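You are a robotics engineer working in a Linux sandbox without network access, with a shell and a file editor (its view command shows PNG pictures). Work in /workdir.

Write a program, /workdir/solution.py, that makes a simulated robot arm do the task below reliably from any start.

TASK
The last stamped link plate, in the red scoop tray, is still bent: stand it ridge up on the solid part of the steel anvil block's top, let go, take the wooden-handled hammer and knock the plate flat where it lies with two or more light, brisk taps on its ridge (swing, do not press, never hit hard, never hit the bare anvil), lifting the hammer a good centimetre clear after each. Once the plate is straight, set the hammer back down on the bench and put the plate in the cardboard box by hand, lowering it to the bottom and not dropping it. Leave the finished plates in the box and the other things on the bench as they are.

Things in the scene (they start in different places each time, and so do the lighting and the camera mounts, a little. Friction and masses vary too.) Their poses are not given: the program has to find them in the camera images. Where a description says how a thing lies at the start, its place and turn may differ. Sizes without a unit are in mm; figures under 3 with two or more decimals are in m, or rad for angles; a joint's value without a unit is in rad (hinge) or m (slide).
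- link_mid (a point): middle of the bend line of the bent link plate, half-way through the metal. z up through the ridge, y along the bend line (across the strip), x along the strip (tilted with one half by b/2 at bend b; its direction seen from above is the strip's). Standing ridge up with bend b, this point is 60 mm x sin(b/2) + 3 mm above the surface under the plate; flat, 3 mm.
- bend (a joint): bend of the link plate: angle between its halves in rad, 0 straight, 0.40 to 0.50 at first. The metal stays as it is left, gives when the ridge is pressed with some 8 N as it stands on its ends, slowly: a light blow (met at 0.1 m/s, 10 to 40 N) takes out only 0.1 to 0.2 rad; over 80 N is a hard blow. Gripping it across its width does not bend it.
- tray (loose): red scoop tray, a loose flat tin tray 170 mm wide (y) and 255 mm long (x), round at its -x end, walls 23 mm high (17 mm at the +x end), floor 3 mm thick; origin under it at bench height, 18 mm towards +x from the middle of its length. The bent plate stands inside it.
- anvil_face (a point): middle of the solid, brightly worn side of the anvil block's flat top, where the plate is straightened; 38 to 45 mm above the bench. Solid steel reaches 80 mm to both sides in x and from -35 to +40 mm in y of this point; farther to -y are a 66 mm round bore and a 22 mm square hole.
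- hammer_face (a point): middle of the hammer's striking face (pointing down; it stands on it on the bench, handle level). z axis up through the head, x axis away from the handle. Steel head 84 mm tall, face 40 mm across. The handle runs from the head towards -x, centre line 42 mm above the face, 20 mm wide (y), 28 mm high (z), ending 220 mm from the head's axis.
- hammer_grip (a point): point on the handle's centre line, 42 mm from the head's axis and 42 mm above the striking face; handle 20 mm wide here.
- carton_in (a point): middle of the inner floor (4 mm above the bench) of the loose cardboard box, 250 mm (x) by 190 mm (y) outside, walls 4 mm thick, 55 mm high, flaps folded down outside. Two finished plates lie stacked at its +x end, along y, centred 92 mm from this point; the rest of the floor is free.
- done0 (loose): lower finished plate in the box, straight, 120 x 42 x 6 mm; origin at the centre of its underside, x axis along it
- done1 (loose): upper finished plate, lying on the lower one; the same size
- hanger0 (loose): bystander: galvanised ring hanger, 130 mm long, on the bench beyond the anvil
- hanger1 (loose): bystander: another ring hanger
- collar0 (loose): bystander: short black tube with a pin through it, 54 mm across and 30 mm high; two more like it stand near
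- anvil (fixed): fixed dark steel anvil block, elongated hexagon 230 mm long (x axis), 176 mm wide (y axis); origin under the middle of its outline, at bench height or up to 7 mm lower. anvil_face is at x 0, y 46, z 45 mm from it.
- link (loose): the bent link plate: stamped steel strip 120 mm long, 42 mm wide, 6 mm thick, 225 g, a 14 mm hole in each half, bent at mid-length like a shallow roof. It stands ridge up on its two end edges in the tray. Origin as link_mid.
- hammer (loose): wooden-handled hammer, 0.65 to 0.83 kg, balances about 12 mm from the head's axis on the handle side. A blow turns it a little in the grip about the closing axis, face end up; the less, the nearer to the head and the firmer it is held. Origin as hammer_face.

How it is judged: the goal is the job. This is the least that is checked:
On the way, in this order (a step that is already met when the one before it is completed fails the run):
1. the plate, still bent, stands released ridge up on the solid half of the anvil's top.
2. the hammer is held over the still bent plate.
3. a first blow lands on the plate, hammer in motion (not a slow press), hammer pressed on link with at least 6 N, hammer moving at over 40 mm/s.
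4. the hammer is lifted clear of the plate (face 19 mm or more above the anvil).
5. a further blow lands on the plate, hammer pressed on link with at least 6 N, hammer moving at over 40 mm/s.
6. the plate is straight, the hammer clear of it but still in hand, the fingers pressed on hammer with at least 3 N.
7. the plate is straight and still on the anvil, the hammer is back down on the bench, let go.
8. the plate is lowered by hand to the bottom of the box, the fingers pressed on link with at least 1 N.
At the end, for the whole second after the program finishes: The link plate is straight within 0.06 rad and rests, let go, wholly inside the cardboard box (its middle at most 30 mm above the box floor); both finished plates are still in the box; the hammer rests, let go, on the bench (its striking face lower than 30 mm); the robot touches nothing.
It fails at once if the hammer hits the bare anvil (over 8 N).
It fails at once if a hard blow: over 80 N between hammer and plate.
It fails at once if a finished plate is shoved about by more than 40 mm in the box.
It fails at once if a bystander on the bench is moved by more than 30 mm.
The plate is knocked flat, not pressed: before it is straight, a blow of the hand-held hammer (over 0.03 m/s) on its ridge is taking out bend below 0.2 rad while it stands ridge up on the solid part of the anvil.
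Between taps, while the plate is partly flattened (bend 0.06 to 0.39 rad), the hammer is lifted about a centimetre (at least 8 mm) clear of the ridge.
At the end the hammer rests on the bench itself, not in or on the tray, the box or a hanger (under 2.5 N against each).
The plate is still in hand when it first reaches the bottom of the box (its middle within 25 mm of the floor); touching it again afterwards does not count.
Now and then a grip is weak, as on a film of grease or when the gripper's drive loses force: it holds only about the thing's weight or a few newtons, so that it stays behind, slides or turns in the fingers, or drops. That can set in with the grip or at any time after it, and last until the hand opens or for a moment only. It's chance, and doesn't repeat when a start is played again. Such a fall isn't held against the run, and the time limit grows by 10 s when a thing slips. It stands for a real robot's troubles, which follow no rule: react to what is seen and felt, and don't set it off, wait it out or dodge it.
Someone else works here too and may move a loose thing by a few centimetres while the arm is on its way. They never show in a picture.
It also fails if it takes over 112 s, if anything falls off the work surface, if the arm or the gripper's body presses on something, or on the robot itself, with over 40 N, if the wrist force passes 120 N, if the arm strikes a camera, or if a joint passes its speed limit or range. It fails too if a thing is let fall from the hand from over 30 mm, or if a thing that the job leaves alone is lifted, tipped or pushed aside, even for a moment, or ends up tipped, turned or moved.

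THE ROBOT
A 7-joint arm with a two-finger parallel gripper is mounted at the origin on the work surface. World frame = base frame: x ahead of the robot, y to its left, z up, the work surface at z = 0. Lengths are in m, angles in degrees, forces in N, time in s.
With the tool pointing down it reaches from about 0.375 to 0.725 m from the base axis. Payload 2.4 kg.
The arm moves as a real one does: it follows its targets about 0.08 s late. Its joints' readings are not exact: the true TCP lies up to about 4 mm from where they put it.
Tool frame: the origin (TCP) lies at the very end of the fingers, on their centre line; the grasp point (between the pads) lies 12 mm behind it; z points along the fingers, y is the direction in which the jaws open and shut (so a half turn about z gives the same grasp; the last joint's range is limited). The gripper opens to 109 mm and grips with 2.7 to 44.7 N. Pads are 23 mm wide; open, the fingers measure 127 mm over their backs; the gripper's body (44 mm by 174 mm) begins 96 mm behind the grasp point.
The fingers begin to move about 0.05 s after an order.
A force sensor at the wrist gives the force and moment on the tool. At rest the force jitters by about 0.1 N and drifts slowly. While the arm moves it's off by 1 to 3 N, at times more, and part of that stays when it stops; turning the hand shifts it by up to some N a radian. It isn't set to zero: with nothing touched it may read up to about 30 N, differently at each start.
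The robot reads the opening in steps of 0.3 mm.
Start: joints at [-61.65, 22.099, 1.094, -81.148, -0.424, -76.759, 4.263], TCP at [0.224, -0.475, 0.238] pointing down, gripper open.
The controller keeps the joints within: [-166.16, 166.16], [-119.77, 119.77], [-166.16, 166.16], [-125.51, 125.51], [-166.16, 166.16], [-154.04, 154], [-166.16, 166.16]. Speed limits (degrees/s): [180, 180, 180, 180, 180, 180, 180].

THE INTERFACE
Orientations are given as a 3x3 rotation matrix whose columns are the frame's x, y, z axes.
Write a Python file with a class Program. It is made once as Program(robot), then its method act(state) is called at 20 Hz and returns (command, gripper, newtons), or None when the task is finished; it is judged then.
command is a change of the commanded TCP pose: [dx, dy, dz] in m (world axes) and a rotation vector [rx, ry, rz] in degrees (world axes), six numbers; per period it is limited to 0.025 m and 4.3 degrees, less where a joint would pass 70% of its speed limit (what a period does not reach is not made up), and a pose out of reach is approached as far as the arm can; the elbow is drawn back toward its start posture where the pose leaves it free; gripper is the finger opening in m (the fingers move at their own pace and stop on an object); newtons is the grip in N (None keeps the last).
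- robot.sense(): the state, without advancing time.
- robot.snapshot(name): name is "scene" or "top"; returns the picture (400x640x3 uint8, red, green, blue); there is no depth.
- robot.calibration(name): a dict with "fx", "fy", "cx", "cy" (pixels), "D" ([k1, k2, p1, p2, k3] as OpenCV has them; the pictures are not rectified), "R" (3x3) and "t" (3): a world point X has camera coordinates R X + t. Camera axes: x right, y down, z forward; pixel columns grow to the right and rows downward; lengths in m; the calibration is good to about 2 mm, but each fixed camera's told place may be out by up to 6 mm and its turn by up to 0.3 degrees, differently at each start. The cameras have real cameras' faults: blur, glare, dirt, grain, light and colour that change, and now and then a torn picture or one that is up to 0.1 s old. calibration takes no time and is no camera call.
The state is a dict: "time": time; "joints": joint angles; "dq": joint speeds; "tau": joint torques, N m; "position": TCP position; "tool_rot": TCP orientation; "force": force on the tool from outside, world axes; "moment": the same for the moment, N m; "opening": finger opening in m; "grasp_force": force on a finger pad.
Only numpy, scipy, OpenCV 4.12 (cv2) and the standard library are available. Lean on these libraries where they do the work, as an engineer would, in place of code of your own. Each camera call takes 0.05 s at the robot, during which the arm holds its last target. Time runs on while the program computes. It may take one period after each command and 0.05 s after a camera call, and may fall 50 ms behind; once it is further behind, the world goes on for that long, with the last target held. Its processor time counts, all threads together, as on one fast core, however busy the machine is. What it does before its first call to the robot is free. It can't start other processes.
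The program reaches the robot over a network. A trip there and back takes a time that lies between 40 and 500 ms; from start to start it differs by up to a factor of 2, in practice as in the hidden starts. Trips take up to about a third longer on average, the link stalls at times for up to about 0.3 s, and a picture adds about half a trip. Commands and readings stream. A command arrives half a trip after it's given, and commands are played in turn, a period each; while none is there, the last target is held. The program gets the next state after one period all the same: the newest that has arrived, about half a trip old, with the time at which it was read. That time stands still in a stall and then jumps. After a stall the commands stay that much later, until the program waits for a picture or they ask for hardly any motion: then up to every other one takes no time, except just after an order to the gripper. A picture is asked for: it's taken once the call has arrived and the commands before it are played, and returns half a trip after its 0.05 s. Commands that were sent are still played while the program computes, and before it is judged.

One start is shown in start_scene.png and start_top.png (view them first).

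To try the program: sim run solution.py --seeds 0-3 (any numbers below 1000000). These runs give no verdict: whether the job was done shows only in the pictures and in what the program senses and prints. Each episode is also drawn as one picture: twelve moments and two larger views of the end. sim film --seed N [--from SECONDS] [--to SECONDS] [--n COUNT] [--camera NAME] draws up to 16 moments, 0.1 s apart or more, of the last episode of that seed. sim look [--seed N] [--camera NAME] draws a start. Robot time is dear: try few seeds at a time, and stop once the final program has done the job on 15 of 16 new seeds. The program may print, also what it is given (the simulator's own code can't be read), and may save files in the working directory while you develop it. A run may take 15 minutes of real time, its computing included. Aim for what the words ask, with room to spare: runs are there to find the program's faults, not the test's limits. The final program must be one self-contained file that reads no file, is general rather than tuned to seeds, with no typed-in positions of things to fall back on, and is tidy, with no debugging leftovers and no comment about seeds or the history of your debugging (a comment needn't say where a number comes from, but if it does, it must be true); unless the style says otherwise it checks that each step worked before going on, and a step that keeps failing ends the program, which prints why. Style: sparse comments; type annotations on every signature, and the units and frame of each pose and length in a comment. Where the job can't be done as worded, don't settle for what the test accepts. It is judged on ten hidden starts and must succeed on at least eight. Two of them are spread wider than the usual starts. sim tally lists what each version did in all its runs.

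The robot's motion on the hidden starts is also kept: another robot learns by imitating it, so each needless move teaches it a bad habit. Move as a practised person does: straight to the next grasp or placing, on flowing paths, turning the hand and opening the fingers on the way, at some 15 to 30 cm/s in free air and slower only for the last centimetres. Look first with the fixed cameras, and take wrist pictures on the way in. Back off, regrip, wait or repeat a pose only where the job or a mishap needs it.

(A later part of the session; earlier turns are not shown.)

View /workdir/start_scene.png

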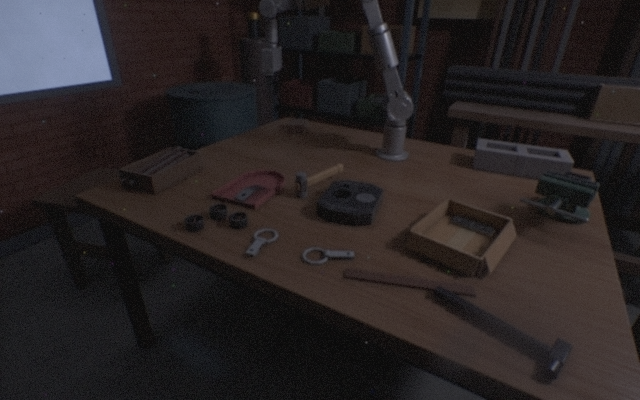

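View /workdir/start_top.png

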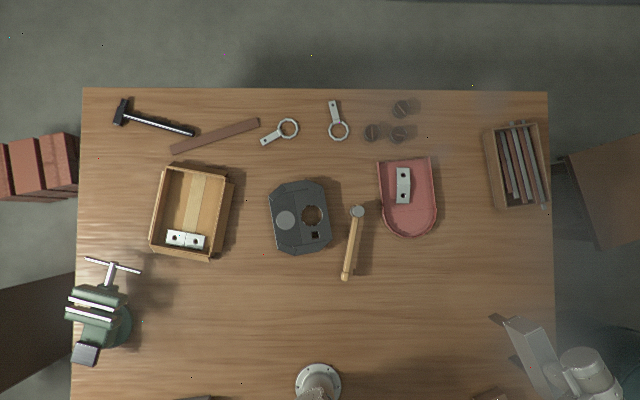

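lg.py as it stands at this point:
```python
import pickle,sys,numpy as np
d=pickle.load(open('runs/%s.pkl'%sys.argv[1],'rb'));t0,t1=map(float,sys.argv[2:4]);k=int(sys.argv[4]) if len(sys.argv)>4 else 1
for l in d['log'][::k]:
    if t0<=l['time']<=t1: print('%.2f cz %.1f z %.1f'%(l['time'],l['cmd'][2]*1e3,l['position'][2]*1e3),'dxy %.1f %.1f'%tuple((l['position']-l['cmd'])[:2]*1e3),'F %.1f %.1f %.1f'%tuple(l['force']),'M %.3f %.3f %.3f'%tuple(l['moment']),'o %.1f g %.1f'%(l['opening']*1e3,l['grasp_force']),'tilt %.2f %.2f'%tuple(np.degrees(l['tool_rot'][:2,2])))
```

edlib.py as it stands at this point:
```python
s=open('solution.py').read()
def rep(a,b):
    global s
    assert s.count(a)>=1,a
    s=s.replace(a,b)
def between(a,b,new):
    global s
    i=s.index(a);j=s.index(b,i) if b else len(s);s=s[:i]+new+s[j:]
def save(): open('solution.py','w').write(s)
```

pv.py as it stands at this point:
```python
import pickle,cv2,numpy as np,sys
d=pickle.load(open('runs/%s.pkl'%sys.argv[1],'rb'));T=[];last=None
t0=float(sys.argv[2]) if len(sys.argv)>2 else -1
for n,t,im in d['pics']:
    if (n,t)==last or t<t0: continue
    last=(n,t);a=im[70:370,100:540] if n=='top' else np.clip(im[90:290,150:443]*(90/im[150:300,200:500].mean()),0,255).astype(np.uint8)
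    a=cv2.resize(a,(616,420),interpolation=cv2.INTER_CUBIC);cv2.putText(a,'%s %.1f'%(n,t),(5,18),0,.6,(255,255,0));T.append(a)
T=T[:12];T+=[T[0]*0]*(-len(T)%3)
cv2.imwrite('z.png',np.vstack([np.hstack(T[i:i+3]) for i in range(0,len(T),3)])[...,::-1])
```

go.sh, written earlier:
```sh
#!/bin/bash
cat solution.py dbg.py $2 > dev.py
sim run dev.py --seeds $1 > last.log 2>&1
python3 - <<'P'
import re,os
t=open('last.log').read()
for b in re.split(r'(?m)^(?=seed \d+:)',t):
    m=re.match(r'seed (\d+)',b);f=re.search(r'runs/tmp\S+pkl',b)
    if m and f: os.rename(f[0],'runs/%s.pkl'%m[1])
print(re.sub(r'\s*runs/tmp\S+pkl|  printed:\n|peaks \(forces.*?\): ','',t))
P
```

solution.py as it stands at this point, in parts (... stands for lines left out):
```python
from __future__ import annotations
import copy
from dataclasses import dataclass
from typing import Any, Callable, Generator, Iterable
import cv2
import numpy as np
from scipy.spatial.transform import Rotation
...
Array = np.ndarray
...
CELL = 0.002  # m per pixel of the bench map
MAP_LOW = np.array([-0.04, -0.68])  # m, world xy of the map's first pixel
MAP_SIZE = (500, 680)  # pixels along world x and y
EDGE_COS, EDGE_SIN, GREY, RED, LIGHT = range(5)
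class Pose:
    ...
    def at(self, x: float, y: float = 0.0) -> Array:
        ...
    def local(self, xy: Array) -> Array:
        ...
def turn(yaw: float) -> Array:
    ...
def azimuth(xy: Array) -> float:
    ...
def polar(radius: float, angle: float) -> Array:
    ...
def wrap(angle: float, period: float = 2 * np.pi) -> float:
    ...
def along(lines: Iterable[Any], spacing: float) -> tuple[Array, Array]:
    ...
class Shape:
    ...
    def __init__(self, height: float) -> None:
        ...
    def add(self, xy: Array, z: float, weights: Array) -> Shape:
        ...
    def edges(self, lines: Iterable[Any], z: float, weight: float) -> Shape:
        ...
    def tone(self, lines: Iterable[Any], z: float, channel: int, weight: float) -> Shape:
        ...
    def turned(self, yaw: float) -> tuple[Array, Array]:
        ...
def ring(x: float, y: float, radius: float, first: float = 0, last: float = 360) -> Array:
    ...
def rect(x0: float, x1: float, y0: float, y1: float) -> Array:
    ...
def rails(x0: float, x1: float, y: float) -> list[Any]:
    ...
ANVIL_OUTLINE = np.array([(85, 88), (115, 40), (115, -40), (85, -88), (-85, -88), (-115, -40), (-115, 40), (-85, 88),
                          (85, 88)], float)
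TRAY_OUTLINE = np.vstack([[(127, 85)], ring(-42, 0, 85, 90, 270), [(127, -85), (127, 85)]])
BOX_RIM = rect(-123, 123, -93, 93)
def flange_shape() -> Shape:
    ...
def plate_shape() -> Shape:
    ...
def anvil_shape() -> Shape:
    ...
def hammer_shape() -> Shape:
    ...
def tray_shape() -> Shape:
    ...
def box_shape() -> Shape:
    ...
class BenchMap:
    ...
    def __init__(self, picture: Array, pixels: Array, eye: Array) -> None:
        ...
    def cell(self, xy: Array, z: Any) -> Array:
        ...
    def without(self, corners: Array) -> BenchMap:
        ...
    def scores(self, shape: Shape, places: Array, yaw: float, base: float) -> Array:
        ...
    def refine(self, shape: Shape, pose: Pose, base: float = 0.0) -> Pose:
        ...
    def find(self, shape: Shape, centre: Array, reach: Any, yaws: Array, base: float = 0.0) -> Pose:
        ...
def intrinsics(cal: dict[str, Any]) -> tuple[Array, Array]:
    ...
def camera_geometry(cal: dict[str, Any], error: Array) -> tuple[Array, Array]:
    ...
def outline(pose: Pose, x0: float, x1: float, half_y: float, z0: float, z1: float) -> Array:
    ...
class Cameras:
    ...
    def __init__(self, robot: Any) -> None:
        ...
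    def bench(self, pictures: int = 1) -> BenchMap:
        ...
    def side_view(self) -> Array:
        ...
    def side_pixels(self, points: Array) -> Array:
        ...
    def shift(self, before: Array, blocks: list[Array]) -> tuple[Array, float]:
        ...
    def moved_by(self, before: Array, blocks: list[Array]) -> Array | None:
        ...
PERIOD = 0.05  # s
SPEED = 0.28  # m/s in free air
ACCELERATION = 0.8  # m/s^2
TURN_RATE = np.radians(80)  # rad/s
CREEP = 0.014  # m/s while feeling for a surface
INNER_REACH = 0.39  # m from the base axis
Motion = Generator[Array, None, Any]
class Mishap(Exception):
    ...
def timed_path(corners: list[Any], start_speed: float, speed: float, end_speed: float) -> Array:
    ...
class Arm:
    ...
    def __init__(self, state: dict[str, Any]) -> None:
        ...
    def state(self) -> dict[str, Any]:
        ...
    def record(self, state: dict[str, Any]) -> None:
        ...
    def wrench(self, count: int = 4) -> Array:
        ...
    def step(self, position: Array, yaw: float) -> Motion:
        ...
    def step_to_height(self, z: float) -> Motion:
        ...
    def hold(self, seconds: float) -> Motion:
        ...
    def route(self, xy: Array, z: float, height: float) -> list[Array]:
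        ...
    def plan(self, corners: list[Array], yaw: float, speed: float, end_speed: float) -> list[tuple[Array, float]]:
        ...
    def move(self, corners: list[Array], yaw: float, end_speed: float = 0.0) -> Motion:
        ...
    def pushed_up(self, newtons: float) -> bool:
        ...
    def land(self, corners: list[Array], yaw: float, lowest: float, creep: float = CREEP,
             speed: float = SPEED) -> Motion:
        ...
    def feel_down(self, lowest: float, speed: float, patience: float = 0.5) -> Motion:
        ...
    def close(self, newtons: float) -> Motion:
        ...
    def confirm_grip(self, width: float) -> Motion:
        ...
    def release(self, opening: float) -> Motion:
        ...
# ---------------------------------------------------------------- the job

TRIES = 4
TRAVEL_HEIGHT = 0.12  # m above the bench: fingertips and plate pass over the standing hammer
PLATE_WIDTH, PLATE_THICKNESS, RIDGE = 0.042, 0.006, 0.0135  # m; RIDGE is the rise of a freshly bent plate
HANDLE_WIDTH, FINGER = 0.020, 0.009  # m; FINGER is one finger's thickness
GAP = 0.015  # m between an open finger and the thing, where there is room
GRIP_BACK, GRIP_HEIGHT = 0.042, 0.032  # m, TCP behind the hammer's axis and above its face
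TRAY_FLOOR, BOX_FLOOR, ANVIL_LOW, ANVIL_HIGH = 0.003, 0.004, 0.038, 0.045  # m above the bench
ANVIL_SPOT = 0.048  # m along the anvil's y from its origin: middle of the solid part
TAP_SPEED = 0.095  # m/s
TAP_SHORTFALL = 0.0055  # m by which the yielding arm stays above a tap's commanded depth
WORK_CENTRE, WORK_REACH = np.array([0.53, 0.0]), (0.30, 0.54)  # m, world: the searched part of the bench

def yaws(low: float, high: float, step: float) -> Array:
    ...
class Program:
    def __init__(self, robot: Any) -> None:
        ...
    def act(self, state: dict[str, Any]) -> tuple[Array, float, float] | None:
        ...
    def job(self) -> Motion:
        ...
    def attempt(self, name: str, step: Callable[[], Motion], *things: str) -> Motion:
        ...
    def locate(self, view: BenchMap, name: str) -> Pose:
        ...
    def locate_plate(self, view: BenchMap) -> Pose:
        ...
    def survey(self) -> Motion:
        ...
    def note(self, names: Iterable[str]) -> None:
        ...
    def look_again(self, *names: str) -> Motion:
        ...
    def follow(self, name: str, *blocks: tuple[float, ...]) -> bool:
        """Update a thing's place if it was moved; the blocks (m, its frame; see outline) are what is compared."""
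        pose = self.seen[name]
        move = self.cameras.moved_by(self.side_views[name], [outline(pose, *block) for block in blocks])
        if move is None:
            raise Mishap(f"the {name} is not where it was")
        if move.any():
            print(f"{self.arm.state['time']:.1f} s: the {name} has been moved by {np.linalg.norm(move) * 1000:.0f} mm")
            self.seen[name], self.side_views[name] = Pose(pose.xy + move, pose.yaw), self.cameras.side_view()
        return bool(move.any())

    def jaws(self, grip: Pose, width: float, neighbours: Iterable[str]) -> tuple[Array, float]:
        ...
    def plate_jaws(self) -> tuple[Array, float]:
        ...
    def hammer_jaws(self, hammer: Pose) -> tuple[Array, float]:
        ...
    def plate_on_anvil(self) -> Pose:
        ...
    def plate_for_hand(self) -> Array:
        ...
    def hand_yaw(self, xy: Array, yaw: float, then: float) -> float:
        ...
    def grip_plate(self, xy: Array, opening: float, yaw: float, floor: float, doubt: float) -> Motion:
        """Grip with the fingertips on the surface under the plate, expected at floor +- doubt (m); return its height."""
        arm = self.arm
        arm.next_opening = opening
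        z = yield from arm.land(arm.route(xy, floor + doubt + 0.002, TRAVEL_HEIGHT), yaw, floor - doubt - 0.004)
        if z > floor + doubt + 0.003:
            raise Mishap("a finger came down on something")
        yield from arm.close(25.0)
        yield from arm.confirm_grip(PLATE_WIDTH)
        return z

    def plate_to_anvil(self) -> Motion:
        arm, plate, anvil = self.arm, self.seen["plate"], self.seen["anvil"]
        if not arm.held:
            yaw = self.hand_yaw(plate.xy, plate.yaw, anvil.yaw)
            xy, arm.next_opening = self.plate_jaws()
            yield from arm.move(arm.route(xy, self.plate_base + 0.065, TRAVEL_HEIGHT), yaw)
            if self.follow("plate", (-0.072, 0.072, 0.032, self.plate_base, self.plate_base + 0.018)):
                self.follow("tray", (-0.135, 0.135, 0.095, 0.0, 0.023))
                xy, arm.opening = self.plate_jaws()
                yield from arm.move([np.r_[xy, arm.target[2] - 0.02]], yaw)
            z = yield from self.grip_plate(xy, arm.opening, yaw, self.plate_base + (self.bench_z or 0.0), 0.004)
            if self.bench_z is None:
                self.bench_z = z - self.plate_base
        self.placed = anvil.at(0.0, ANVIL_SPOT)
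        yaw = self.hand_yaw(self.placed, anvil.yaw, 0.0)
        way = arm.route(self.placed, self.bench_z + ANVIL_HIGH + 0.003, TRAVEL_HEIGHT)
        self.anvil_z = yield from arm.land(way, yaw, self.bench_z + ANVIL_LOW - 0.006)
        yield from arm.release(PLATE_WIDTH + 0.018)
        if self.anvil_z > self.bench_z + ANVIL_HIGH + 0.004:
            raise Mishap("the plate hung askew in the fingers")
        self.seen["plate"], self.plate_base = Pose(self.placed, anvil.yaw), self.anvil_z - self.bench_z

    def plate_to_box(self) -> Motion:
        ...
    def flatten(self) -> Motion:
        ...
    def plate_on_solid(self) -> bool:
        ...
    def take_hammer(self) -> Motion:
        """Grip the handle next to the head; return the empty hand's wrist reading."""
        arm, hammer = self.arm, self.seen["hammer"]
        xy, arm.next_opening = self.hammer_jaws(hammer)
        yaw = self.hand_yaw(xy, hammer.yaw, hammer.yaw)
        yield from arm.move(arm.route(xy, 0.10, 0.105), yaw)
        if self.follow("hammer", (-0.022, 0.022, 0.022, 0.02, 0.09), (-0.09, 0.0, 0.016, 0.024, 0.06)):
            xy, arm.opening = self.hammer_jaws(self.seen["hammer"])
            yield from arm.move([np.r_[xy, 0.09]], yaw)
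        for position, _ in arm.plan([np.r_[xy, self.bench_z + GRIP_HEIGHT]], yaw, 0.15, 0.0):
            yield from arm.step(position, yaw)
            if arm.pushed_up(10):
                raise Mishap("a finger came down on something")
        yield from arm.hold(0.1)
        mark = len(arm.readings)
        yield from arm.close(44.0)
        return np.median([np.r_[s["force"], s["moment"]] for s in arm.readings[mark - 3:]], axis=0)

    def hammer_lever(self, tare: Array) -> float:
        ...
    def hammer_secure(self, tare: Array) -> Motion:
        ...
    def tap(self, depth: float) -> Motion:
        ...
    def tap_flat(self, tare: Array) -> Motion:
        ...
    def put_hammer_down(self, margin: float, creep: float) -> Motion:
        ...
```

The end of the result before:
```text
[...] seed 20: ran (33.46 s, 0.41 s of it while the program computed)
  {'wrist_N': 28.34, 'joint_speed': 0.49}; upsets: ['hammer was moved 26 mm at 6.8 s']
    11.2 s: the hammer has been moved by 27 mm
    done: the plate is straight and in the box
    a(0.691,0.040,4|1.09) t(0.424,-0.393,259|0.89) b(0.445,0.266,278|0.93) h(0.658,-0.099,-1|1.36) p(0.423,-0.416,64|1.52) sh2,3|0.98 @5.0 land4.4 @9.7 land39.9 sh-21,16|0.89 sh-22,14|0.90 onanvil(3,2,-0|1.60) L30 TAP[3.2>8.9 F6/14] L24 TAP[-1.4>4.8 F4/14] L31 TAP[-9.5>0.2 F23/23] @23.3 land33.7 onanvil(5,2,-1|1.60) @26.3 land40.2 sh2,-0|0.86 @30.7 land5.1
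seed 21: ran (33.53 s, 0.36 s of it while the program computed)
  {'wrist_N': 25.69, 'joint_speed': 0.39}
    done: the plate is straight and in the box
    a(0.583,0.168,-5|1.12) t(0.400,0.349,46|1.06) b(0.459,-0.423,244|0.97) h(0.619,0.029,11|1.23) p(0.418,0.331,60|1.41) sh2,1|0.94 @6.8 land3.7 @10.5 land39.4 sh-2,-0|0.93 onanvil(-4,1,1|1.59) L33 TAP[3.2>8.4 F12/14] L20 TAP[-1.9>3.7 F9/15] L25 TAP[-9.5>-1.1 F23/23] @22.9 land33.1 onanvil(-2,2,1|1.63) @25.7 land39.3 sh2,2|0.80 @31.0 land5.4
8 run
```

```bash
cd /workdir; cat > t5.py <<'E'
import pickle,numpy as np,sys
for s in sys.argv[1:]:
    L=pickle.load(open('runs/%s.pkl'%s,'rb'))['log']
    st=[i for i in range(1,len(L)) if L[i]['held']==.02 and L[i-1]['held']!=.02]
    for i in st:
        j=i
        while L[j]['held']==.02:j+=1
        W=np.array([np.r_[l['force'],l['moment']] for l in L]);k=i
        while L[k]['opening']<.03:k-=1
        tare=np.median(W[k-4:k+1],0);y=L[i]['yaw'];u=np.array([np.cos(y),np.sin(y)]);v=np.array([-u[1],u[0]])
        D=W-tare;g=np.array([l['grasp_force'] for l in L[i+2:j]])
        sp=[(round(L[n]['time']-L[i]['time'],2),round(D[n,5],2)) for n in range(i,j) if abs(D[n,5])>.15]
        c=D[i+20:i+45] if j>i+45 else D[i:j];w=-np.median(c[:,2]);lev=np.median(c[:,3:5]@v+.16*c[:,:2]@u)/w
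        print(s,'t%.1f W %.1f lever %.0f'%(L[i]['time'],w,lev*1e3),'closed:',np.round([D[i+2,:2]@u,D[i+2,:2]@v,D[i+2,2],D[i+2,3:5]@u,D[i+2,3:5]@v,D[i+2,5]],2),'g',g.min(),g.max(),'end z %.1f'%(L[j]['position'][2]*1e3),[(float(a),float(b)) for a,b in sp[:6]])
E
python3 t5.py 6 7 8 9 10 11 12 13 14 15 16 17 18 19 20 21; python3 lg.py 19 11.3 12.8; python3 lg.py 16 17.6 19.2
```

```text
6 t14.5 W 7.2 lever 34 closed: [-0.08 -1.09  1.36 -0.33  0.11 -0.04] g 43.23979675769806 43.99630129337311 end z 33.1 [(1.17, 0.18)]
7 t13.9 W 6.7 lever 40 closed: [-0.47 -1.22  0.39 -0.33  0.12 -0.05] g 43.461477756500244 43.99473488330841 end z 33.2 []
8 t15.3 W 6.9 lever 29 closed: [-0.19 -0.75  1.56 -0.29  0.   -0.05] g 43.07565450668335 43.978280425071716 end z 33.4 [(7.65, 0.2)]
9 t16.9 W 6.9 lever 28 closed: [-0.23 -0.33  0.55 -0.07  0.01 -0.  ] g 43.6016321182251 44.00761663913727 end z 36.3 [(8.05, 0.16)]
10 t14.4 W 5.7 lever 35 closed: [-0.17 -0.    1.68 -0.04 -0.   -0.  ] g 43.45322370529175 43.96045982837677 end z 33.2 []
11 t13.8 W 7.3 lever 41 closed: [ 0.52 -0.99  0.31 -0.3   0.04 -0.05] g 43.32727253437042 43.97467911243439 end z 33.0 []
12 t12.7 W 7.5 lever 34 closed: [-0.25 -0.57  0.42 -0.15 -0.03 -0.  ] g 43.698874711990356 43.985867500305176 end z 32.9 []
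13 t19.6 W 6.6 lever 33 closed: [-0.12 -0.08  0.96 -0.13  0.05 -0.01] g 43.929110169410706 43.986496925354004 end z 33.7 [(5.48, 0.16)]
14 t12.5 W 7.9 lever 32 closed: [-0.64 -1.71  1.86 -0.31  0.08 -0.03] g 42.353528242797296 43.834941387176514 end z 33.1 [(2.75, -0.38)]
15 t14.9 W 6.6 lever 19 closed: [-0.52 -1.02  1.21 -0.29  0.06  0.01] g 43.99428963661194 44.01125729084015 end z 32.8 [(0.05, 0.39)]
16 t18.9 W 6.8 lever 27 closed: [-0.52 -0.12  0.73 -0.07  0.02 -0.01] g 43.22096049785614 44.02028024196625 end z 37.0 [(0.66, 0.27)]
17 t15.0 W 6.8 lever 36 closed: [-1.36 -0.49  2.67 -0.16  0.28 -0.03] g 43.54120910167694 43.97270858287811 end z 32.0 []
18 t15.5 W 6.9 lever 33 closed: [-0.89  0.39  2.63 -0.02  0.12 -0.  ] g 43.367359042167664 44.0779173374176 end z 32.3 [(5.57, -0.43), (5.62, -0.16)]
19 t11.9 W -1.4 lever 25 closed: [-0.22 -0.68  1.4  -0.15 -0.01  0.08] g 32.17107117176056 43.90348970890045 end z 64.5 []
19 t18.5 W 7.2 lever 40 closed: [ 0.11 -0.02  1.4   0.01 -0.    0.01] g 43.991344571113586 44.000027775764465 end z 32.9 []
20 t14.1 W 6.8 lever 30 closed: [-0.2   0.01  1.4  -0.1  -0.01  0.  ] g 43.79732429981232 43.81430983543396 end z 33.7 []
21 t13.8 W 7.4 lever 29 closed: [-0.04 -0.23  1.2  -0.14  0.    0.01] g 43.52331340312958 43.59972059726715 end z 33.1 []
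11.30 cz 33.0 z 38.7 dxy -1.6 -0.6 F -5.2 -13.6 14.2 M 0.165 0.172 0.233 o 50.0 g 0.0 tilt -0.14 -0.17
11.35 cz 33.0 z 35.8 dxy -1.6 -0.6 F -6.0 -13.6 14.0 M 0.164 0.176 0.236 o 50.0 g 0.0 tilt -0.13 -0.17
11.40 cz 33.0 z 34.2 dxy -1.6 -0.5 F -5.6 -14.1 14.5 M 0.168 0.173 0.233 o 50.0 g 0.0 tilt -0.12 -0.18
11.44 cz 33.0 z 33.6 dxy -1.5 -0.5 F -5.9 -14.2 14.4 M 0.165 0.174 0.236 o 50.0 g 0.0 tilt -0.10 -0.19
11.49 cz 33.0 z 33.4 dxy -1.4 -0.5 F -6.1 -14.2 14.5 M 0.171 0.169 0.239 o 50.0 g 0.0 tilt -0.08 -0.20
11.54 cz 33.0 z 33.4 dxy -1.2 -0.4 F -5.9 -14.0 14.8 M 0.166 0.167 0.239 o 50.0 g 0.0 tilt -0.06 -0.21
11.88 cz 33.0 z 33.4 dxy -1.8 -1.6 F -6.3 -16.1 14.6 M -0.064 0.214 0.216 o 19.9 g 43.9 tilt -0.12 -0.36
11.92 cz 35.0 z 33.3 dxy -1.9 -1.0 F -6.2 -14.7 15.8 M 0.011 0.178 0.319 o 19.9 g 43.9 tilt -0.12 -0.26
11.92 cz 39.0 z 33.3 dxy -1.9 -1.0 F -6.2 -14.7 15.8 M 0.011 0.178 0.319 o 19.9 g 43.9 tilt -0.12 -0.26
11.92 cz 45.0 z 33.3 dxy -1.9 -1.0 F -6.2 -14.7 15.8 M 0.011 0.178 0.319 o 19.9 g 43.9 tilt -0.12 -0.26
12.07 cz 53.0 z 33.3 dxy -1.8 -0.9 F -6.3 -14.8 15.9 M -0.069 0.226 0.210 o 19.9 g 32.4 tilt -0.11 -0.25
12.12 cz 63.0 z 33.3 dxy -1.8 -0.9 F -6.4 -14.9 16.1 M -0.057 0.249 0.192 o 19.9 g 32.2 tilt -0.11 -0.25
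12.18 cz 75.0 z 33.3 dxy -1.8 -0.9 F -6.4 -15.1 15.9 M -0.054 0.255 0.196 o 19.9 g 32.2 tilt -0.11 -0.25
12.23 cz 89.0 z 33.3 dxy -1.7 -1.1 F -6.0 -15.3 15.7 M -0.110 0.195 0.192 o 19.9 g 32.2 tilt -0.11 -0.25
12.28 cz 102.3 z 33.9 dxy 0.1 -4.1 F -4.5 -15.9 10.3 M -0.194 -0.018 0.187 o 19.9 g 32.2 tilt -0.20 -0.21
12.32 cz 112.9 z 36.3 dxy 3.4 -10.8 F -6.8 -14.8 9.6 M -0.039 0.180 0.212 o 19.9 g 32.2 tilt -0.48 -0.10
12.38 cz 120.0 z 43.9 dxy 9.2 -20.3 F -7.2 -14.4 10.3 M -0.006 0.188 0.202 o 19.9 g 32.2 tilt -0.62 -0.05
12.43 cz 124.6 z 51.4 dxy 16.5 -31.5 F -6.1 -13.9 10.1 M 0.009 0.183 0.217 o 19.6 g 32.2 tilt -0.60 -0.07
12.48 cz 124.6 z 64.5 dxy 17.3 -30.9 F -6.1 -14.3 14.4 M 0.154 0.166 0.236 o 9.1 g 0.0 tilt -0.51 -0.06
12.53 cz 124.6 z 75.5 dxy 18.2 -30.5 F -5.4 -15.1 15.3 M 0.169 0.175 0.244 o 3.7 g 0.0 tilt -0.37 -0.07
12.57 cz 124.6 z 87.0 dxy 18.2 -30.1 F -4.4 -14.5 14.3 M 0.133 0.120 0.240 o 1.7 g 0.0 tilt -0.23 -0.11
12.62 cz 124.6 z 102.1 dxy 15.1 -27.0 F -5.7 -14.4 14.3 M 0.098 0.190 0.236 o 0.6 g 0.0 tilt -0.15 -0.22
12.68 cz 124.6 z 113.0 dxy 11.5 -20.8 F -5.5 -16.9 15.5 M 0.054 0.103 0.239 o 0.6 g 0.0 tilt 0.08 -0.34
12.72 cz 126.6 z 120.4 dxy 5.4 -10.7 F -5.8 -14.9 14.3 M 0.082 0.159 0.221 o 0.6 g 0.0 tilt 0.11 -0.32
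12.76 cz 130.5 z 123.6 dxy 2.0 -2.4 F -11.0 -13.2 15.5 M 0.309 0.508 0.249 o 1.1 g 0.0 tilt -0.12 -0.07
17.63 cz 78.0 z 90.5 dxy -2.4 0.2 F 9.0 -1.3 8.1 M -0.226 -0.217 0.196 o 50.0 g 0.0 tilt -0.01 -0.19
17.69 cz 70.5 z 90.0 dxy -1.4 -0.1 F 9.0 -1.3 8.5 M -0.238 -0.213 0.196 o 50.0 g 0.0 tilt -0.03 -0.19
17.74 cz 63.0 z 89.8 dxy -1.1 -0.3 F 9.0 -1.5 8.5 M -0.224 -0.213 0.190 o 50.0 g 0.0 tilt -0.03 -0.19
17.79 cz 55.5 z 89.0 dxy -1.2 -0.2 F 8.6 -1.4 8.9 M -0.232 -0.191 0.191 o 50.0 g 0.0 tilt -0.09 -0.18
17.83 cz 48.6 z 87.3 dxy -0.8 -0.3 F 9.0 -1.3 9.6 M -0.218 -0.185 0.194 o 50.0 g 0.0 tilt -0.05 -0.19
17.89 cz 43.1 z 81.9 dxy 1.0 -0.6 F 8.7 -1.8 9.4 M -0.236 -0.196 0.198 o 50.0 g 0.0 tilt 0.23 -0.25
17.93 cz 38.8 z 76.1 dxy 0.9 -0.5 F 9.0 -2.1 9.7 M -0.227 -0.200 0.191 o 50.0 g 0.0 tilt 0.23 -0.25
17.98 cz 35.9 z 68.4 dxy -0.0 -0.2 F 8.1 -2.0 8.3 M -0.218 -0.188 0.201 o 50.0 g 0.0 tilt 0.07 -0.22
18.02 cz 34.2 z 62.5 dxy -0.8 -0.1 F 7.4 -1.7 9.2 M -0.230 -0.191 0.193 o 50.0 g 0.0 tilt -0.06 -0.21
18.08 cz 33.5 z 54.2 dxy -1.6 0.0 F 7.1 -2.0 8.3 M -0.215 -0.175 0.194 o 50.0 g 0.0 tilt -0.18 -0.20
18.13 cz 33.3 z 47.5 dxy -1.6 0.0 F 9.4 -1.7 7.8 M -0.225 -0.192 0.200 o 50.0 g 0.0 tilt -0.17 -0.20
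18.18 cz 33.3 z 42.1 dxy -1.7 0.1 F 9.2 -2.3 8.0 M -0.226 -0.195 0.203 o 50.0 g 0.0 tilt -0.18 -0.19
18.23 cz 33.3 z 38.2 dxy -1.7 0.1 F 9.5 -1.9 7.6 M -0.225 -0.199 0.190 o 50.0 g 0.0 tilt -0.18 -0.19
18.27 cz 33.3 z 35.9 dxy -1.7 0.1 F 9.2 -1.8 7.8 M -0.223 -0.201 0.199 o 50.0 g 0.0 tilt -0.17 -0.19
18.33 cz 33.3 z 34.2 dxy -1.6 0.1 F 8.9 -1.6 8.6 M -0.220 -0.197 0.207 o 50.0 g 0.0 tilt -0.15 -0.20
18.38 cz 33.3 z 33.7 dxy -1.5 0.0 F 8.9 -1.4 8.5 M -0.225 -0.189 0.197 o 50.0 g 0.0 tilt -0.12 -0.20
18.44 cz 33.3 z 33.6 dxy -1.3 -0.1 F 8.8 -1.5 8.6 M -0.217 -0.197 0.195 o 50.0 g 0.0 tilt -0.09 -0.21
18.49 cz 33.3 z 33.6 dxy -1.3 -0.1 F 8.6 -1.3 8.4 M -0.223 -0.190 0.190 o 50.0 g 0.0 tilt -0.08 -0.21
18.82 cz 33.3 z 33.7 dxy -1.8 -1.0 F 8.2 -2.8 8.9 M -0.470 -0.133 0.195 o 19.9 g 43.2 tilt -0.11 -0.29
18.87 cz 35.3 z 33.7 dxy -1.7 -0.9 F 8.6 -1.6 9.3 M -0.324 -0.173 0.177 o 19.9 g 43.2 tilt -0.10 -0.25
18.92 cz 39.3 z 33.7 dxy -1.7 -0.9 F 8.3 -2.0 9.5 M -0.379 -0.152 0.175 o 19.9 g 43.3 tilt -0.10 -0.25
18.97 cz 45.3 z 33.7 dxy -1.8 -0.9 F 8.4 -1.6 9.3 M -0.289 -0.172 0.184 o 19.9 g 43.2 tilt -0.10 -0.24
19.03 cz 53.3 z 33.7 dxy -1.7 -0.9 F 8.3 -1.8 9.3 M -0.367 -0.134 0.164 o 19.9 g 43.3 tilt -0.10 -0.25
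19.07 cz 63.3 z 33.7 dxy -1.7 -0.9 F 8.1 -2.0 9.3 M -0.412 -0.131 0.152 o 19.9 g 43.3 tilt -0.10 -0.25
19.13 cz 75.3 z 33.7 dxy -1.7 -0.9 F 8.4 -2.4 9.2 M -0.508 -0.170 0.146 o 19.9 g 43.3 tilt -0.10 -0.25
19.17 cz 89.3 z 33.8 dxy -1.7 -1.1 F 10.3 -3.4 3.9 M -0.594 -0.450 0.139 o 19.9 g 43.3 tilt -0.12 -0.23
```

```bash
cd /workdir; cat > ed3.py <<'E'
from edlib import *
rep("0.042, 0.032  # m, TCP","0.042, 0.030  # m, TCP")
rep("self.seen[name], self.side_views[name] = Pose(pose.xy + move, pose.yaw), self.cameras.side_view()","self.seen[name] = Pose(pose.xy + move, pose.yaw)")
rep('''            yield from arm.move([np.r_[xy, 0.09]], yaw)
        for position, _ in arm.plan([np.r_[xy, self.bench_z + GRIP_HEIGHT]], yaw, 0.15, 0.0):''','''        for position, _ in arm.plan(arm.route(xy, self.bench_z + GRIP_HEIGHT, 0.10), yaw, 0.15, 0.0):''')
rep("                yield from arm.move([np.r_[xy, arm.target[2] - 0.02]], yaw)\n","")
rep("arm.route(xy, floor + doubt + 0.002, TRAVEL_HEIGHT)","arm.route(xy, floor + doubt + 0.002, height)")
rep("        arm.next_opening = opening\n","        arm.next_opening = opening\n        height = arm.target[2] if np.linalg.norm(xy - arm.target[:2]) < 0.06 else TRAVEL_HEIGHT\n")
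save()
E
python3 ed3.py; cat > inj.py <<'E'

_Q=Program
# anvil x -> (grip number, seconds after grip, duration, kind)
_EV={.594:(1,1.3,.25,'drop'),.560:(2,.9,.25,'drop'),.553:(2,1.0,.4,'weak'),.550:(3,1.0,.25,'drop')}
class Program(_Q):
    n=0;was=0;t0=0
    def act(s,st):
        r=super().act(st)
        if s.arm.held and not s.was: s.n+=1;s.t0=st['time']
        s.was=s.arm.held
        if r is None or 'anvil' not in s.seen: return r
        n,a,d,k=_EV[min(_EV,key=lambda x:abs(x-s.seen['anvil'].xy[0]))]
        if s.n==n and a<st['time']-s.t0<a+d:
            return (r[0],st['opening']+.004,r[2]) if k=='drop' else (r[0],r[1],5.0)
        return r
E
./go.sh 4,7,12,14 inj.py
```

```text
seed 4: ran (42.4 s, 0.47 s of it while the program computed)
  {'wrist_N': 21.79, 'joint_speed': 0.63}
    9.6 s, standing the plate on the anvil: it slipped out of the fingers
    done: the plate is straight and in the box
    a(0.594,0.080,-0|1.14) t(0.552,0.373,239|1.11) b(0.604,-0.378,110|1.04) h(0.580,-0.093,-20|1.27) p(0.570,0.349,62|1.48) sh-1,-2|0.98 @7.1 land3.9 t(0.552,0.373,239|1.12) p(0.593,0.156,-2|1.57) sh1,-0|0.98 @16.2 land40.1 @18.9 land40.1 sh-1,-0|0.98 onanvil(-1,-1,-1|1.60) L35 TAP[3.2>6.2 F3/3] L28 TAP[-4.0>2.1 F14/15] L27 TAP[-9.5>-1.2 F31/31] @31.7 land30.7 onanvil(0,-1,-1|1.61) @34.6 land40.0 sh-0,0|0.88 @39.8 land5.4
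seed 7: ran (40.78 s, 0.54 s of it while the program computed)
  {'wrist_N': 23.07, 'joint_speed': 0.58}
    15.4 s, knocking the plate flat: it slipped out of the fingers
    done: the plate is straight and in the box
    a(0.560,0.197,-10|1.12) t(0.393,-0.421,116|1.00) b(0.394,0.484,13|0.88) h(0.625,-0.153,11|1.28) p(0.369,-0.414,120|1.44) sh3,-1|0.90 @4.5 land4.1 @9.6 land39.3 sh-1,-0|0.96 onanvil(-2,2,-0|1.59) h(0.580,0.028,12|1.22) p(0.567,0.247,169|1.59) sh1,0|0.94 onanvil(-2,2,-0|1.59) L28 TAP[3.2>8.2 F9/16] L11 L13 L13 L25 TAP[-2.1>3.6 F8/16] L20 TAP[-9.5>-0.6 F27/27] @31.3 land31.0 onanvil(0,4,1|1.64) @34.1 land39.6 sh1,-1|0.83 @38.2 land5.1
seed 12: ran (37.8 s, 0.83 s of it while the program computed)
  {'wrist_N': 48.69, 'joint_speed': 0.57}
    16.7 s, knocking the plate flat: the hammer hangs low in the fingers
    22.7 s, knocking the plate flat: the hammer is not seen standing on the bench
    28.6 s, knocking the plate flat: the hammer is not seen standing on the bench
    34.7 s, knocking the plate flat: the hammer is not seen standing on the bench
    stopped: knocking the plate flat failed 4 times
    a(0.553,0.060,-10|1.14) t(0.362,-0.281,217|0.98) b(0.497,0.411,133|0.93) h(0.667,-0.153,-13|1.20) p(0.387,-0.265,3|1.56) sh3,0|0.99 @5.4 land3.8 @9.2 land45.2 sh1,1|0.98 onanvil(-3,-1,0|1.63) @16.5 land87.8
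seed 14: ran (38.83 s, 0.51 s of it while the program computed)
  {'wrist_N': 26.59, 'joint_speed': 0.34}
    27.3 s, putting the plate in the box: it slipped out of the fingers
    done: the plate is straight and in the box
    a(0.550,0.151,4|1.10) t(0.414,-0.307,75|0.98) b(0.510,0.393,188|0.85) h(0.514,-0.025,-6|1.34) p(0.408,-0.293,87|1.50) sh1,-0|0.95 @4.8 land4.0 @9.1 land41.8 sh2,0|0.96 onanvil(1,8,-0|1.60) L34 TAP[3.2>8.2 F9/16] L27 TAP[-2.1>3.1 F7/15] L34 TAP[-9.5>-0.3 F38/38] @22.0 land31.2 onanvil(3,8,0|1.63) @24.9 land42.0 sh0,-1|0.89 b(0.507,0.391,189|0.83) p(0.529,0.409,9|1.40) @32.9 land5.3 sh1,-0|0.82 @36.3 land5.3
seed 4 drawn, picture: /workdir/pics/film_47_4.png
seed 7 drawn, picture: /workdir/pics/film_47_7.png
seed 12 drawn, picture: /workdir/pics/film_47_12.png
seed 14 drawn, picture: /workdir/pics/film_47_14.png
4 run
```

```bash
cd /workdir; sim film --seed 12 --from 13.4 --to 19.4 --n 16 --camera scene; python3 pv.py 12 12; python3 lg.py 12 13.3 17.2 2; cp $(ls -t pics/* | head -1) f.png
```

View /workdir/f.png

View /workdir/z.png

```text
picture: /workdir/pics/part_0_12.png
13.40 cz 111.8 z 31.9 dxy 0.8 -10.3 F 7.0 16.9 -14.2 M -0.966 0.323 0.187 o 19.9 g 43.8 tilt -0.42 -0.18
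13.50 cz 124.9 z 42.2 dxy 5.7 -30.2 F 3.8 16.4 -15.0 M -0.792 0.736 0.211 o 19.9 g 43.8 tilt -1.21 0.05
13.59 cz 129.9 z 62.3 dxy 18.9 -55.2 F 7.2 17.2 -13.8 M -0.870 0.442 0.182 o 19.9 g 43.8 tilt -0.88 -0.02
13.70 cz 131.2 z 91.4 dxy 29.4 -80.1 F 4.5 15.3 -11.2 M -0.859 0.431 0.194 o 19.9 g 43.8 tilt -0.70 -0.11
13.78 cz 131.2 z 111.5 dxy 36.8 -100.9 F 5.5 13.4 -9.7 M -1.199 0.462 0.132 o 19.9 g 43.8 tilt -0.33 -0.71
13.89 cz 131.2 z 124.8 dxy 38.3 -99.4 F 5.7 16.1 -9.0 M -0.882 0.408 0.154 o 19.9 g 43.8 tilt -0.19 -0.36
13.99 cz 131.2 z 127.9 dxy 37.8 -92.1 F 5.6 17.2 -12.0 M -0.896 0.549 0.177 o 19.9 g 43.8 tilt -0.51 -0.09
14.07 cz 131.2 z 128.6 dxy 40.9 -96.6 F 7.8 17.2 -11.9 M -0.735 0.493 0.163 o 19.9 g 43.8 tilt -0.47 0.02
14.20 cz 131.0 z 128.8 dxy 36.0 -88.9 F 6.9 17.3 -12.3 M -0.849 0.562 0.179 o 19.9 g 43.8 tilt -0.54 -0.12
14.27 cz 130.5 z 129.0 dxy 37.1 -92.2 F 5.1 15.5 -10.0 M -0.996 0.426 0.152 o 19.9 g 5.0 tilt -0.51 -0.17
14.38 cz 129.8 z 129.9 dxy 33.8 -77.5 F 7.3 16.4 -10.9 M -0.942 -0.106 0.171 o 19.9 g 5.0 tilt 0.02 -0.16
14.50 cz 128.8 z 129.1 dxy 21.0 -58.2 F -2.5 19.2 -4.4 M -0.834 1.301 0.189 o 19.9 g 5.0 tilt -0.70 -0.16
14.59 cz 126.9 z 129.8 dxy 15.6 -40.8 F 6.6 16.1 -8.5 M -1.359 0.298 0.164 o 20.7 g 5.0 tilt -0.35 -0.38
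14.70 cz 124.9 z 129.7 dxy 7.7 -20.3 F 4.8 19.0 -7.9 M -0.830 0.528 0.202 o 19.9 g 43.5 tilt -0.30 -0.19
14.78 cz 130.2 z 129.7 dxy 3.6 -10.6 F 4.9 15.6 -5.9 M -1.274 0.416 0.218 o 19.9 g 43.6 tilt -0.17 -0.38
14.88 cz 130.6 z 129.7 dxy -3.1 5.4 F 5.3 15.6 -0.8 M -1.488 0.494 0.247 o 19.9 g 43.7 tilt 0.00 -0.45
14.99 cz 130.9 z 129.6 dxy -10.6 22.5 F 5.5 15.4 5.0 M -1.144 0.856 0.191 o 19.9 g 43.6 tilt 0.16 -0.45
15.10 cz 131.1 z 129.8 dxy -20.8 46.6 F 6.6 15.3 -4.4 M -1.357 0.240 0.225 o 19.9 g 43.6 tilt 0.19 -0.44
15.17 cz 131.2 z 129.9 dxy -32.0 73.0 F 5.8 15.5 -7.2 M -1.432 0.209 0.193 o 19.9 g 43.5 tilt 0.06 -0.33
15.29 cz 131.2 z 130.0 dxy -42.9 96.4 F 3.0 21.8 -13.0 M 0.005 0.798 0.177 o 19.9 g 43.4 tilt -0.51 0.29
15.39 cz 131.2 z 130.6 dxy -43.8 102.3 F 5.7 18.0 -12.6 M -0.821 0.324 0.150 o 19.9 g 43.3 tilt -0.22 0.10
15.49 cz 131.2 z 130.9 dxy -43.1 103.3 F 4.8 19.0 -12.7 M -0.862 0.238 0.178 o 19.9 g 43.4 tilt -0.06 0.07
15.58 cz 131.1 z 130.8 dxy -44.0 104.4 F 6.1 17.1 -12.6 M -0.938 0.285 0.186 o 19.9 g 43.4 tilt -0.09 0.02
15.70 cz 129.5 z 130.7 dxy -42.0 99.6 F 5.5 16.5 -12.8 M -0.917 0.264 0.183 o 19.9 g 43.4 tilt -0.08 0.04
15.78 cz 123.5 z 130.7 dxy -43.5 103.0 F 5.0 17.6 -13.0 M -0.935 0.281 0.179 o 19.9 g 43.4 tilt -0.08 0.02
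15.88 cz 111.2 z 130.7 dxy -40.7 96.5 F 5.0 16.9 -12.8 M -0.919 0.274 0.184 o 19.9 g 43.4 tilt -0.08 0.01
15.98 cz 94.6 z 130.5 dxy -33.2 79.2 F 6.1 17.9 -11.6 M -0.907 0.280 0.184 o 19.9 g 43.4 tilt -0.07 0.01
16.07 cz 80.9 z 128.7 dxy -23.4 56.4 F 5.5 17.8 -11.4 M -0.932 0.264 0.183 o 19.9 g 43.4 tilt -0.02 -0.00
16.20 cz 72.8 z 119.9 dxy -10.7 24.5 F 6.7 16.8 -11.0 M -0.906 0.186 0.178 o 19.6 g 44.0 tilt 0.05 0.01
16.29 cz 70.8 z 107.7 dxy -5.7 3.3 F 5.6 14.6 -11.0 M -1.286 0.158 0.188 o 19.6 g 44.0 tilt -0.04 -0.45
16.39 cz 67.8 z 92.4 dxy -3.1 -5.5 F 5.7 15.0 -12.0 M -1.375 0.377 0.197 o 19.6 g 44.0 tilt -0.10 -0.57
16.50 cz 87.8 z 87.5 dxy 0.9 -4.7 F 3.3 17.1 27.0 M -0.359 2.268 0.172 o 19.6 g 44.0 tilt 0.33 -0.68
16.60 cz 87.8 z 87.2 dxy 1.0 -4.6 F -1.4 18.8 40.8 M 0.014 4.355 0.142 o 19.6 g 44.0 tilt 0.36 -0.69
16.70 cz 87.8 z 87.1 dxy 1.0 -4.6 F -2.8 19.0 44.2 M 0.134 4.962 0.152 o 19.6 g 43.9 tilt 0.41 -0.71
16.78 cz 93.8 z 87.7 dxy 0.7 -4.3 F 5.1 14.7 -3.8 M -1.507 0.704 0.272 o 19.6 g 44.0 tilt 0.44 -0.67
16.90 cz 107.8 z 88.5 dxy 1.2 2.6 F 6.8 19.0 -3.5 M -0.717 0.175 0.164 o 28.7 g 0.0 tilt 0.28 0.06
16.99 cz 127.8 z 88.4 dxy 6.3 -0.4 F 6.7 17.0 -4.2 M -0.911 0.184 0.181 o 41.5 g 0.0 tilt 0.15 0.09
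17.09 cz 142.5 z 88.6 dxy 19.7 -20.9 F 6.4 17.1 -5.1 M -0.918 0.211 0.201 o 48.8 g 0.0 tilt -0.07 0.02
17.18 cz 148.3 z 93.3 dxy 35.6 -43.8 F 6.8 17.7 -5.8 M -0.928 0.220 0.180 o 50.0 g 0.0 tilt -0.35 -0.01
```

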